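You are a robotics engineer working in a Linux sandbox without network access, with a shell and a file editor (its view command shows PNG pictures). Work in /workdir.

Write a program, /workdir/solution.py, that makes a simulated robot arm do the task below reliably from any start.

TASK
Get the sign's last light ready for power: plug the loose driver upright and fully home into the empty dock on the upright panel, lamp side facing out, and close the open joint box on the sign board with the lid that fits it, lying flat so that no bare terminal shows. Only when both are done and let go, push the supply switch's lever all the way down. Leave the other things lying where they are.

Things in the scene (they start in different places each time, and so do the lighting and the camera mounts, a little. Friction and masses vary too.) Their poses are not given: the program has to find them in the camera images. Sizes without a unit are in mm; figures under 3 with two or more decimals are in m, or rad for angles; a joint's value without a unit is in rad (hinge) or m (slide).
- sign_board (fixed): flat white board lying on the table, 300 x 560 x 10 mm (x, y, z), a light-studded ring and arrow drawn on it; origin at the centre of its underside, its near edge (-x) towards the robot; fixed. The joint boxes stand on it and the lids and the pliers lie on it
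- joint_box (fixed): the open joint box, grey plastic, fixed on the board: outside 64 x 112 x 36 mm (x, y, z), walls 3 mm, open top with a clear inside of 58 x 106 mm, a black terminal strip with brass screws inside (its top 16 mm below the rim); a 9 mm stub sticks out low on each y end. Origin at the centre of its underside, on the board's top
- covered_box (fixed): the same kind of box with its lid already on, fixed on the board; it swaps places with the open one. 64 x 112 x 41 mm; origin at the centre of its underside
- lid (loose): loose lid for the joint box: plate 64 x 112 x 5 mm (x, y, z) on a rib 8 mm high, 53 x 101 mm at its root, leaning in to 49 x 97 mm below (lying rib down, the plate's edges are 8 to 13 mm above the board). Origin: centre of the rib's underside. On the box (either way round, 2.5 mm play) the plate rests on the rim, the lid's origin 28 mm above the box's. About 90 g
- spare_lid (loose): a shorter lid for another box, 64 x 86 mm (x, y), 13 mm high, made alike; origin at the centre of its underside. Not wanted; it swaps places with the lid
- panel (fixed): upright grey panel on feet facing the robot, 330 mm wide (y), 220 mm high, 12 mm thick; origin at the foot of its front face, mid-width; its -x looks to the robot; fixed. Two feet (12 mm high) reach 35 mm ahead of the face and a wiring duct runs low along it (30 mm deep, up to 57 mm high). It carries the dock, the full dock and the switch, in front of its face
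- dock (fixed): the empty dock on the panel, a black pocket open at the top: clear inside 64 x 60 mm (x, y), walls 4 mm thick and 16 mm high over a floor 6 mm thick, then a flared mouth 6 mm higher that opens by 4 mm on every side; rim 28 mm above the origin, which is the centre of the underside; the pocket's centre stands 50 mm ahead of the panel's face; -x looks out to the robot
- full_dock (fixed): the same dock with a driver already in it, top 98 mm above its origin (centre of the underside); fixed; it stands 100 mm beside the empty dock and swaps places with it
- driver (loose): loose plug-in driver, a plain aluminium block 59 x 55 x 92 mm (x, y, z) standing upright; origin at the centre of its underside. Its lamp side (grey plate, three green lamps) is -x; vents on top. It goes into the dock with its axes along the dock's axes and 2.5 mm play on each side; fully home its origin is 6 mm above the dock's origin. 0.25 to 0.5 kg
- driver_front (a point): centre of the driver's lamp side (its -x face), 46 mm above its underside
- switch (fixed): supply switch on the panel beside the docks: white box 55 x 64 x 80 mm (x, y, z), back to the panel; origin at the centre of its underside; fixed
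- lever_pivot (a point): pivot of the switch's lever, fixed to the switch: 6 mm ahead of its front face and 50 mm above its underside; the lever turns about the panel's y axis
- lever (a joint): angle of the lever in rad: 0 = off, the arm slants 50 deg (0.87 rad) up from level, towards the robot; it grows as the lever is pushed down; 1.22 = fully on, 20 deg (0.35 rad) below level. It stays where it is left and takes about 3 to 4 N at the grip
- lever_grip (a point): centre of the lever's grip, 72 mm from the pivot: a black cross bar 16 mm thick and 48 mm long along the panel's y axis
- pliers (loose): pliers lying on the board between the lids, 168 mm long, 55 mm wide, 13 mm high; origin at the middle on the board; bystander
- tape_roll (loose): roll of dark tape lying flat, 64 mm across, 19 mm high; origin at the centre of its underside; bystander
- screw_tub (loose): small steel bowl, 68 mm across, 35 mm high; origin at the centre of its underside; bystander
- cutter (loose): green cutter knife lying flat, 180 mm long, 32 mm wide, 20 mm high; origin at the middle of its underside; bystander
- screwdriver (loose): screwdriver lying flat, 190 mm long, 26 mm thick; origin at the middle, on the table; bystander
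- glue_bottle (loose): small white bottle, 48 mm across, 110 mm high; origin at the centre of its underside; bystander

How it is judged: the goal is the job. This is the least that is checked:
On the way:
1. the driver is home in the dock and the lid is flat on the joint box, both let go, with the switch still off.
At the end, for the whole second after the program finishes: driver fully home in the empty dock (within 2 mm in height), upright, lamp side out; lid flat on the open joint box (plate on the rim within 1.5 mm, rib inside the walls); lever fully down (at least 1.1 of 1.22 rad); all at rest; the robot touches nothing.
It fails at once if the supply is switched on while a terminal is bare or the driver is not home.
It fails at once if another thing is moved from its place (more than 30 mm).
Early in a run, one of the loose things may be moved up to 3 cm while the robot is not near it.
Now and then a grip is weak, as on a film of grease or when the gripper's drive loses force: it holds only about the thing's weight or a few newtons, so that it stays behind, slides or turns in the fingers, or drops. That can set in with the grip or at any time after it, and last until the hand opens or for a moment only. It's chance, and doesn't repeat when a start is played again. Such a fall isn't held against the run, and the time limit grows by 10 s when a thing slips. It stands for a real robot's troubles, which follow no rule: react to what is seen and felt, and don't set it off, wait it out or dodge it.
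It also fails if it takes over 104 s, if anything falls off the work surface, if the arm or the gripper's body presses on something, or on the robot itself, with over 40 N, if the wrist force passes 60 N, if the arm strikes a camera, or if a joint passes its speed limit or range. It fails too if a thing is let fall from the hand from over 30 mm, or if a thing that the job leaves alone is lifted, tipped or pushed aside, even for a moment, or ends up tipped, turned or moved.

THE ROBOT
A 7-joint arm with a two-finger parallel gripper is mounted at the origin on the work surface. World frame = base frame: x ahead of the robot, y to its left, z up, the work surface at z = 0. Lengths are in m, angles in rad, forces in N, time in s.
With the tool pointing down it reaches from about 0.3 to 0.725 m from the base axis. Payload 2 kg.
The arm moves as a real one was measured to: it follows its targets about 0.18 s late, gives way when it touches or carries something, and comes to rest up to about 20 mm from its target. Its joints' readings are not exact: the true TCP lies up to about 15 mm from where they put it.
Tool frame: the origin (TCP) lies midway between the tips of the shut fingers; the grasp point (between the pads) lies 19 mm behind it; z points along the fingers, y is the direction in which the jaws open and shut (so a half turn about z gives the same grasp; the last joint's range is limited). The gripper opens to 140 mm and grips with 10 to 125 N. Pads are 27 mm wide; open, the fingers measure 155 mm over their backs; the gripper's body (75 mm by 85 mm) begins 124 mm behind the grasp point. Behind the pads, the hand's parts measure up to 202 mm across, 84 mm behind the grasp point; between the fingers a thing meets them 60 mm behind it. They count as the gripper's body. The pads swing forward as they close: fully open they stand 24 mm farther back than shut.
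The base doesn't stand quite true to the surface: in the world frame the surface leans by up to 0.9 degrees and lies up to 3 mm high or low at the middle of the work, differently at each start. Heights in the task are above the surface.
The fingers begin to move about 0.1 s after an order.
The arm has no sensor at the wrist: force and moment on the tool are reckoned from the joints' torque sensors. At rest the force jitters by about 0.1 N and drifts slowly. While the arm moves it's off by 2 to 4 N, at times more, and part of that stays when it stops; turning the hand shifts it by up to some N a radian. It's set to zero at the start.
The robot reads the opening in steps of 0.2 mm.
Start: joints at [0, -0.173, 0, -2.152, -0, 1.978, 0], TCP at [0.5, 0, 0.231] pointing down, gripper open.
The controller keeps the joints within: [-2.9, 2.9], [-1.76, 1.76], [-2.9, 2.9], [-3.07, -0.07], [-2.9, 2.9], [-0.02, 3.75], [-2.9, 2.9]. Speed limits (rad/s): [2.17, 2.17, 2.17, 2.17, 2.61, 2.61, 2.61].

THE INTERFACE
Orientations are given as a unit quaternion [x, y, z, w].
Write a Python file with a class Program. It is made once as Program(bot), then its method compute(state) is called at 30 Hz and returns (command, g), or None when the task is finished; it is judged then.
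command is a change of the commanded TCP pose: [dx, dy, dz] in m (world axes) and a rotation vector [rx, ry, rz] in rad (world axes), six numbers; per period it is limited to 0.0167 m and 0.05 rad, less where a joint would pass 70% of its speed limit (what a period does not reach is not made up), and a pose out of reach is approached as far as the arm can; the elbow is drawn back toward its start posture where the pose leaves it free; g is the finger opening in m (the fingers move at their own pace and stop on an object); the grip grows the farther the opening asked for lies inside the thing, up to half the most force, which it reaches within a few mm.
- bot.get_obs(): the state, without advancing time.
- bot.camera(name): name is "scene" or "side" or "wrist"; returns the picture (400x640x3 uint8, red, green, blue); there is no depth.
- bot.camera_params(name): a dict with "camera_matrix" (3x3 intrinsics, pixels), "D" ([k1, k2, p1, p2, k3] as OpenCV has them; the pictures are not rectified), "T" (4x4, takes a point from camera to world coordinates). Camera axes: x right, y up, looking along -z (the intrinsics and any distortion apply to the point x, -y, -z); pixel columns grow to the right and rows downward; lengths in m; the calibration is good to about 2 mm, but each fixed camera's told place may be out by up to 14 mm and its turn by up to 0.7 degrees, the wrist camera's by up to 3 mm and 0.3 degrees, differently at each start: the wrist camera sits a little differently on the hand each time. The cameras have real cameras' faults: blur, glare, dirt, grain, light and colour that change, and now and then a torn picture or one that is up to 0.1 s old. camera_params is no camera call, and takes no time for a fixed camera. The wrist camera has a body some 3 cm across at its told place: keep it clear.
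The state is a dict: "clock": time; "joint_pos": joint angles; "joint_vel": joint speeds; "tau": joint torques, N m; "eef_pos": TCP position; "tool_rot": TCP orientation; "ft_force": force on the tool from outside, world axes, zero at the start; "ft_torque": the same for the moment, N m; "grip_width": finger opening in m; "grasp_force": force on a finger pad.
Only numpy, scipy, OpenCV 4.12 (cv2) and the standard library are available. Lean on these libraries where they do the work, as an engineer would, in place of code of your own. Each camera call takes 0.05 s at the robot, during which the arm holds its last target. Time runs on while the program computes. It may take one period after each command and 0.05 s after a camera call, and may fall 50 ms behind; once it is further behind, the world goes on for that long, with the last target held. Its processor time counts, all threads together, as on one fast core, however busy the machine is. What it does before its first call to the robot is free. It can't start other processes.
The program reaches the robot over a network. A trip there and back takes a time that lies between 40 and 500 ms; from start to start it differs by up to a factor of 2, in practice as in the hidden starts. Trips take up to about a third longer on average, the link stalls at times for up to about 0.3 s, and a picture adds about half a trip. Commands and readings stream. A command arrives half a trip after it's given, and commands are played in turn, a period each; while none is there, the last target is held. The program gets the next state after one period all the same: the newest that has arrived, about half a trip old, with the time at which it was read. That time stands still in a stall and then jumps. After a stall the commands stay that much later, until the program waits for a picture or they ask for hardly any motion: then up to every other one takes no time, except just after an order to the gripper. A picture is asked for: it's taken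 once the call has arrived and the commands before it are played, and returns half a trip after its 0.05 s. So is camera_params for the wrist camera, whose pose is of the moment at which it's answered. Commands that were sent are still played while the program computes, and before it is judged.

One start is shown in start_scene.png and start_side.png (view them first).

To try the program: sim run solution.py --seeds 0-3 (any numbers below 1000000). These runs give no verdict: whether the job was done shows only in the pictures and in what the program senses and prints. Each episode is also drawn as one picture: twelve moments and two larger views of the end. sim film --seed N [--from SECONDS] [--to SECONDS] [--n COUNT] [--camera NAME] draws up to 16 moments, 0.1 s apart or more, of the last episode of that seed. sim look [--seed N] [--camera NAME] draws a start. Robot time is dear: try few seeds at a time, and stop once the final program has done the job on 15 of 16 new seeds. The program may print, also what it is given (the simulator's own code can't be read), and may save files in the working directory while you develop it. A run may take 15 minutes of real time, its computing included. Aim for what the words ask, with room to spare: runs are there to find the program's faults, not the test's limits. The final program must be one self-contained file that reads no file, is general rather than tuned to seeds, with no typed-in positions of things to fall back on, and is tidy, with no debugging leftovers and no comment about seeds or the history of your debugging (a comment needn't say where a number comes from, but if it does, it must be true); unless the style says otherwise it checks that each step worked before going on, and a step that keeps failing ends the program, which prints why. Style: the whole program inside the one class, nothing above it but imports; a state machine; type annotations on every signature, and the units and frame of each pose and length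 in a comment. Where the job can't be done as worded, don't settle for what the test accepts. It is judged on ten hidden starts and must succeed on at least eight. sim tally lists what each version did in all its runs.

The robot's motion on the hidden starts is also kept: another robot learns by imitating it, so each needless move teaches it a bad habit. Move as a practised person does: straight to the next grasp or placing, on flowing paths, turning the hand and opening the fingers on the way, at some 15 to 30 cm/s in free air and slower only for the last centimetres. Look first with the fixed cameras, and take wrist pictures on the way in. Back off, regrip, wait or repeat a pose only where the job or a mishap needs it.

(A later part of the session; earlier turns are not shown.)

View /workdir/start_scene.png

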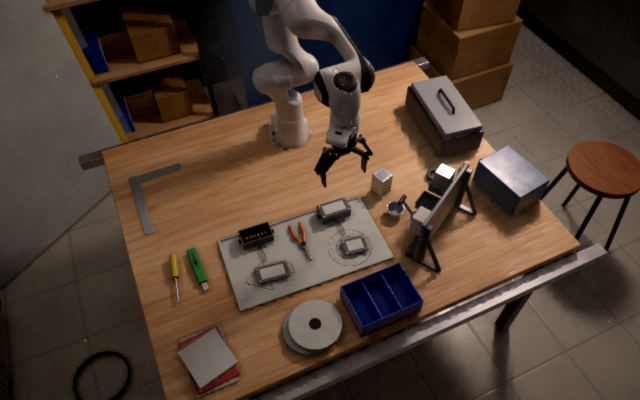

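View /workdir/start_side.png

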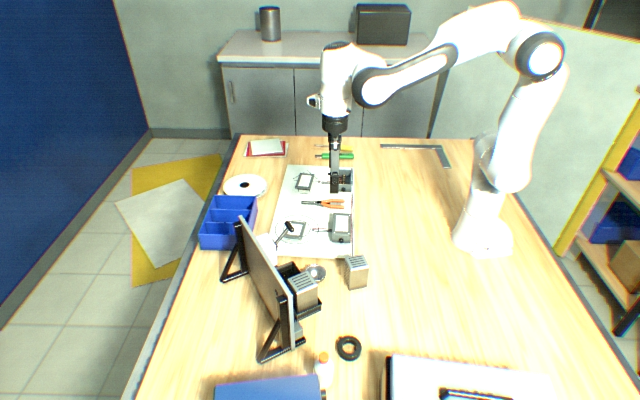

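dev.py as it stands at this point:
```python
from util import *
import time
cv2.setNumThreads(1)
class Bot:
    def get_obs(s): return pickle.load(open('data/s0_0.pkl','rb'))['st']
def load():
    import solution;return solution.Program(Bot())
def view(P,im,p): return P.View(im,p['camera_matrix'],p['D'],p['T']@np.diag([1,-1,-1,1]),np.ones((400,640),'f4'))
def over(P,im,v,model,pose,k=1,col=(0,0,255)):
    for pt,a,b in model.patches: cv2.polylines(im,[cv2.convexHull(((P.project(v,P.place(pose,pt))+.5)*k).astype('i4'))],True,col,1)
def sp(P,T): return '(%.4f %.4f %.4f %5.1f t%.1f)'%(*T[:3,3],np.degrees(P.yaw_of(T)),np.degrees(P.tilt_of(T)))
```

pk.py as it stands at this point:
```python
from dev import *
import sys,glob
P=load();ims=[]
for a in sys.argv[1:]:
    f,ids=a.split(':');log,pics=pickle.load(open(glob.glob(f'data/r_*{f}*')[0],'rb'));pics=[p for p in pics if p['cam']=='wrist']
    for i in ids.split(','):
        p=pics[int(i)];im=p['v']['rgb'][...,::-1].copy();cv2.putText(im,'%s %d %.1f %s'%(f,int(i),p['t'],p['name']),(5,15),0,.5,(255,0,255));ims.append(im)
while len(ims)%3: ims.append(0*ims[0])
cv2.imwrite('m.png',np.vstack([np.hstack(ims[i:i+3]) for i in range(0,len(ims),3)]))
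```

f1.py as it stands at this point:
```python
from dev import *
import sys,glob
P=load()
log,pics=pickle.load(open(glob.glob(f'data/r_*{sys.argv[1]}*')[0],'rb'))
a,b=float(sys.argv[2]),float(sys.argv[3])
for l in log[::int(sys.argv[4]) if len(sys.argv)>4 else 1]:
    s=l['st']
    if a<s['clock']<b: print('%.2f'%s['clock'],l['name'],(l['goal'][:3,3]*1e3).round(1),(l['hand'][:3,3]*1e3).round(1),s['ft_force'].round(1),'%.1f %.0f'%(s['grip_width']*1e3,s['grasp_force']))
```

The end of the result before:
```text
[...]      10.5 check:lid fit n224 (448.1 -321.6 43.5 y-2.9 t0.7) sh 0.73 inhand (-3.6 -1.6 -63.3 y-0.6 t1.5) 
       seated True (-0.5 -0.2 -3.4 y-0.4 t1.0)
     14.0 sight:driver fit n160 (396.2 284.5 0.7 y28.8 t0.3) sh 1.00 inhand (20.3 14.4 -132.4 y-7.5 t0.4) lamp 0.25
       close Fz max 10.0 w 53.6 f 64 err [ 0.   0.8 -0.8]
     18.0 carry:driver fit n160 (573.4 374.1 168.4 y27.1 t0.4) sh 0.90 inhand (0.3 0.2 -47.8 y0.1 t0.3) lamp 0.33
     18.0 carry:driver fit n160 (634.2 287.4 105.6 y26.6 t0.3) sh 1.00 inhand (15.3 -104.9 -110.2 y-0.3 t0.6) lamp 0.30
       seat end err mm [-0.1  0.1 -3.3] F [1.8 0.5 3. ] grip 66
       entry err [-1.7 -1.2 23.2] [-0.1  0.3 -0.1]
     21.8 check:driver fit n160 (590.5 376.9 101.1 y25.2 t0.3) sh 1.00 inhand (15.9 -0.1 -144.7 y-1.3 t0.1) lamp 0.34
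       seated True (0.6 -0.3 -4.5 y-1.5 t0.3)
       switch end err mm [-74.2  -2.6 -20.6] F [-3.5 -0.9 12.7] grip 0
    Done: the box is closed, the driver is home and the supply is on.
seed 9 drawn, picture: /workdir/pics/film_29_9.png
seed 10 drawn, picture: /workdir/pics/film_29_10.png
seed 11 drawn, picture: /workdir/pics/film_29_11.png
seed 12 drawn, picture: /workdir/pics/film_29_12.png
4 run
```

```bash
cd /workdir && cat > c3.py <<'E'
from dev import *
import glob
P=load()
for fn in sorted(glob.glob('data/r_*')):
    log,pics=pickle.load(open(fn,'rb'));nb=None
    for p in pics:
        if p['cam']!='wrist': continue
        v=P.View(**p['v'])
        if p['name']=='carry:driver' and len(p['fits'])>1: nb=p['fits'][-1][1]
        if p['name']=='check:driver' and nb is not None:
            own=p['fits'][0][1];r,s=P.fit(v,P.driver.model,nb,.003)
            print(fn[-10:],'nb carry z %.1f'%(nb[2,3]*1e3),'own %.1f'%(own[2,3]*1e3),'nb check rel own',((np.linalg.inv(P.upright(own))@r)[:3,3]*1e3).round(1),'%.2f'%s,'nb carry rel own',((np.linalg.inv(P.upright(own))@nb)[:3,3]*1e3).round(1));break
E
python3 c3.py; python3 pk.py 118886295:1,2,3 118936917:0,4,5; python3 f1.py 118936917 19 22 2
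```

View /workdir/m.png

```text
886113.pkl nb carry z 106.1 own 106.2 nb check rel own [ -0.5 -99.9  -1.9] 1.00 nb carry rel own [ -0.7 -98.5  -0.1]
886295.pkl nb carry z 100.8 own 98.1 nb check rel own [ -0.3 -99.6   1.9] 1.00 nb carry rel own [  0.1 -98.6   2.7]
936917.pkl nb carry z 91.9 own 97.6 nb check rel own [ -1.1 100.5  -6.7] 1.00 nb carry rel own [ -1.  100.6  -5.7]
979433.pkl nb carry z 105.6 own 101.1 nb check rel own [   1.7 -101.2    3.5] 1.00 nb carry rel own [  1.5 -99.6   4.5]
768819.pkl nb carry z 103.7 own 103.3 nb check rel own [ -2.5 -94.9  -0.3] 1.00 nb carry rel own [ -3.8 -95.4   0.5]
470488.pkl nb carry z 105.7 own 102.2 nb check rel own [  -3.1 -100.9    3.1] 1.00 nb carry rel own [  -4.3 -101.1    3.4]
470499.pkl nb carry z 102.7 own 96.9 nb check rel own [  -1.5 -100.6    3.2] 1.00 nb carry rel own [  -2.1 -100.4    5.8]
470797.pkl nb carry z 106.2 own 97.2 nb check rel own [  -1.5 -101.3    5.1] 1.00 nb carry rel own [  -3.  -100.2    9. ]
471582.pkl nb carry z 109.7 own 102.4 nb check rel own [  -1.2 -100.9    3.9] 1.00 nb carry rel own [  -2.5 -101.9    7.4]
890095.pkl nb carry z 102.0 own 104.4 nb check rel own [ -0.7 102.   -3. ] 1.00 nb carry rel own [ -0.7 102.5  -2.5]
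890321.pkl nb carry z 102.9 own 102.0 nb check rel own [  -2.  -100.5   -1.2] 1.00 nb carry rel own [ -2.  -99.2   0.9]
890746.pkl nb carry z 109.9 own 109.8 nb check rel own [  -2.8 -100.4   -2.2] 1.00 nb carry rel own [ -3.1 -98.8   0.1]
19.04 seat:driver [618.7 275.9 214.8] [619.  274.6 217.6] [-0.3  0.4 -0.9] 53.6 64
19.11 seat:driver [620.7 276.5 209. ] [619.1 274.6 217.8] [-0.1 -0.1 -1.4] 53.6 64
19.18 seat:driver [623.4 277.4 201.1] [619.1 274.6 217.9] [ 0.4 -0.2 -1.6] 53.6 64
19.24 seat:driver [626.3 278.3 192.6] [619.1 274.6 217.8] [ 0.6  0.1 -1.8] 53.6 64
19.31 seat:driver [628.7 279.  185.2] [619.1 274.6 217.7] [ 0.6 -0.2 -1.2] 53.6 64
19.38 seat:driver [630.1 279.5 179.5] [619.  274.6 216.7] [ 0.   0.  -1.1] 53.6 64
19.44 seat:driver [630.6 279.7 175.5] [619.7 274.9 213.9] [-0.2  0.4 -0.2] 53.6 64
19.51 seat:driver [630.7 279.7 172.3] [621.5 275.8 208.8] [ 1.1 -0.3  0.6] 53.6 64
19.57 seat:driver [630.7 279.7 169.3] [623.8 276.8 201.5] [ 1.1 -0.3  0.3] 53.6 64
19.64 seat:driver [630.7 279.7 166.3] [625.9 277.8 192.8] [ 1.4 -0.4 -1.2] 53.6 64
19.71 seat:driver [630.7 279.7 163.3] [627.6 278.7 184.2] [ 0.1 -2.6 -0.7] 53.6 64
19.77 seat:driver [630.7 279.7 160.3] [628.7 279.5 176.8] [ 1.7 -1.2 -1.7] 53.6 64
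19.84 seat:driver [630.7 279.7 157.3] [629.5 280.1 171.1] [ 1.4 -1.5 -1.4] 53.6 64
19.92 seat:driver [630.7 279.7 154.3] [630.1 280.4 166.8] [ 2.  -1.4 -1.4] 53.6 64
19.98 seat:driver [630.7 279.7 151.3] [630.3 280.5 164.3] [ 2.2 -0.8 -1.5] 53.6 64
20.03 seat:driver [630.7 279.7 148.3] [630.4 280.5 163. ] [ 2.8 -3.   0.6] 53.6 64
20.11 seat:driver [630.7 279.7 145.3] [631.  280.  161.8] [ 2.  -1.  -1.3] 53.6 64
20.18 seat:driver [630.7 279.7 142.3] [630.9 279.9 159.9] [ 1.2 -0.8 -1.2] 53.6 64
20.24 seat:driver [630.7 279.7 139.4] [630.8 279.9 157.7] [ 1.8  0.6 -2. ] 53.6 64
20.32 seat:driver [630.7 279.7 136.8] [630.6 279.9 154.4] [ 1.8 -0.5 -3.1] 53.6 64
20.34 seat:driver [630.7 279.7 135.1] [630.6 279.8 153.2] [ 0.5 -0.5 -2.4] 53.6 64
20.45 seat:driver [630.7 279.7 134.3] [630.5 279.8 147.9] [ 1.2 -2.4 -1.7] 53.6 64
20.51 seat:driver [630.7 279.7 134.1] [631.  280.1 147.1] [-0.1 -0.9  0.5] 53.6 64
20.57 seat:driver [630.7 279.7 134.1] [631.1 280.1 146.8] [-1.3 -1.8  7.9] 53.6 64
20.64 seat:driver [630.7 279.7 134.1] [631.  280.1 146.8] [-1.5 -1.6  5.9] 53.6 64
20.72 seat:driver [630.7 279.7 134.1] [631.  280.1 146.7] [-1.9 -1.5  6.6] 53.6 64
20.76 seat:driver [630.7 279.7 134.1] [631.  280.1 146.7] [-1.7 -1.5  6.8] 53.6 64
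20.83 seat:driver [630.7 279.7 134.1] [631.  280.1 146.7] [-1.8 -1.5  6.6] 53.6 64
20.91 seat:driver [630.7 279.7 134.1] [631.  280.1 146.7] [-1.9 -1.7  6.6] 53.6 64
20.98 seat:driver [630.7 279.7 134.1] [631.  280.1 146.7] [-2.2 -1.6  6.6] 53.6 64
21.04 check:driver [630.7 279.7 134.1] [631.  280.1 146.8] [-2.  -1.5  6.6] 53.6 64
21.10 check:driver [630.7 279.7 134.1] [631.  280.1 146.7] [-2.2 -1.4  6.6] 53.6 64
21.18 check:driver [630.7 279.7 134.1] [631.  280.1 146.7] [-2.1 -1.4  6.7] 53.6 64
21.25 check:driver [630.7 279.7 134.2] [631.  280.1 146.8] [-2.  -1.3  6.8] 53.6 64
21.30 check:driver [630.6 279.6 135. ] [630.9 280.1 146.6] [-2.  -1.3  8.9] 53.6 64
21.38 check:driver [630.2 279.3 138.2] [630.4 280.1 143.7] [ 0.5 -0.8  2.6] 71.8 0
21.43 check:driver [629.3 278.8 144.3] [630.  279.9 140.8] [ 1.9 -1.1  2.2] 84.4 0
21.51 check:driver [628.2 278.1 152.6] [629.4 279.7 136.9] [ 1.  -0.6  0.9] 90.0 0
21.57 check:driver [627.  277.3 161.8] [628.9 279.4 134.7] [-0.  -0.5  1.1] 90.0 0
21.64 check:driver [625.7 276.5 171. ] [628.7 279.4 134.3] [-0.5  0.1  0.9] 90.0 0
21.70 check:driver [624.5 275.7 180.2] [628.9 279.5 135.2] [-0.3  0.4  0.4] 90.0 0
21.78 check:driver [623.3 274.9 189.4] [628.8 279.4 138.9] [ 1.1  0.6 -1. ] 90.0 0
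21.84 check:driver [622.  274.1 198.6] [628.2 279.1 144.1] [-0.2 -1.  -1.1] 90.0 0
21.91 check:driver [620.8 273.3 207.8] [627.4 278.7 152.4] [ 0.2 -0.1 -1. ] 90.0 0
21.98 check:driver [619.7 272.6 216.2] [626.3 278.2 162.5] [ 1.7 -0.7  0.1] 90.0 0
```

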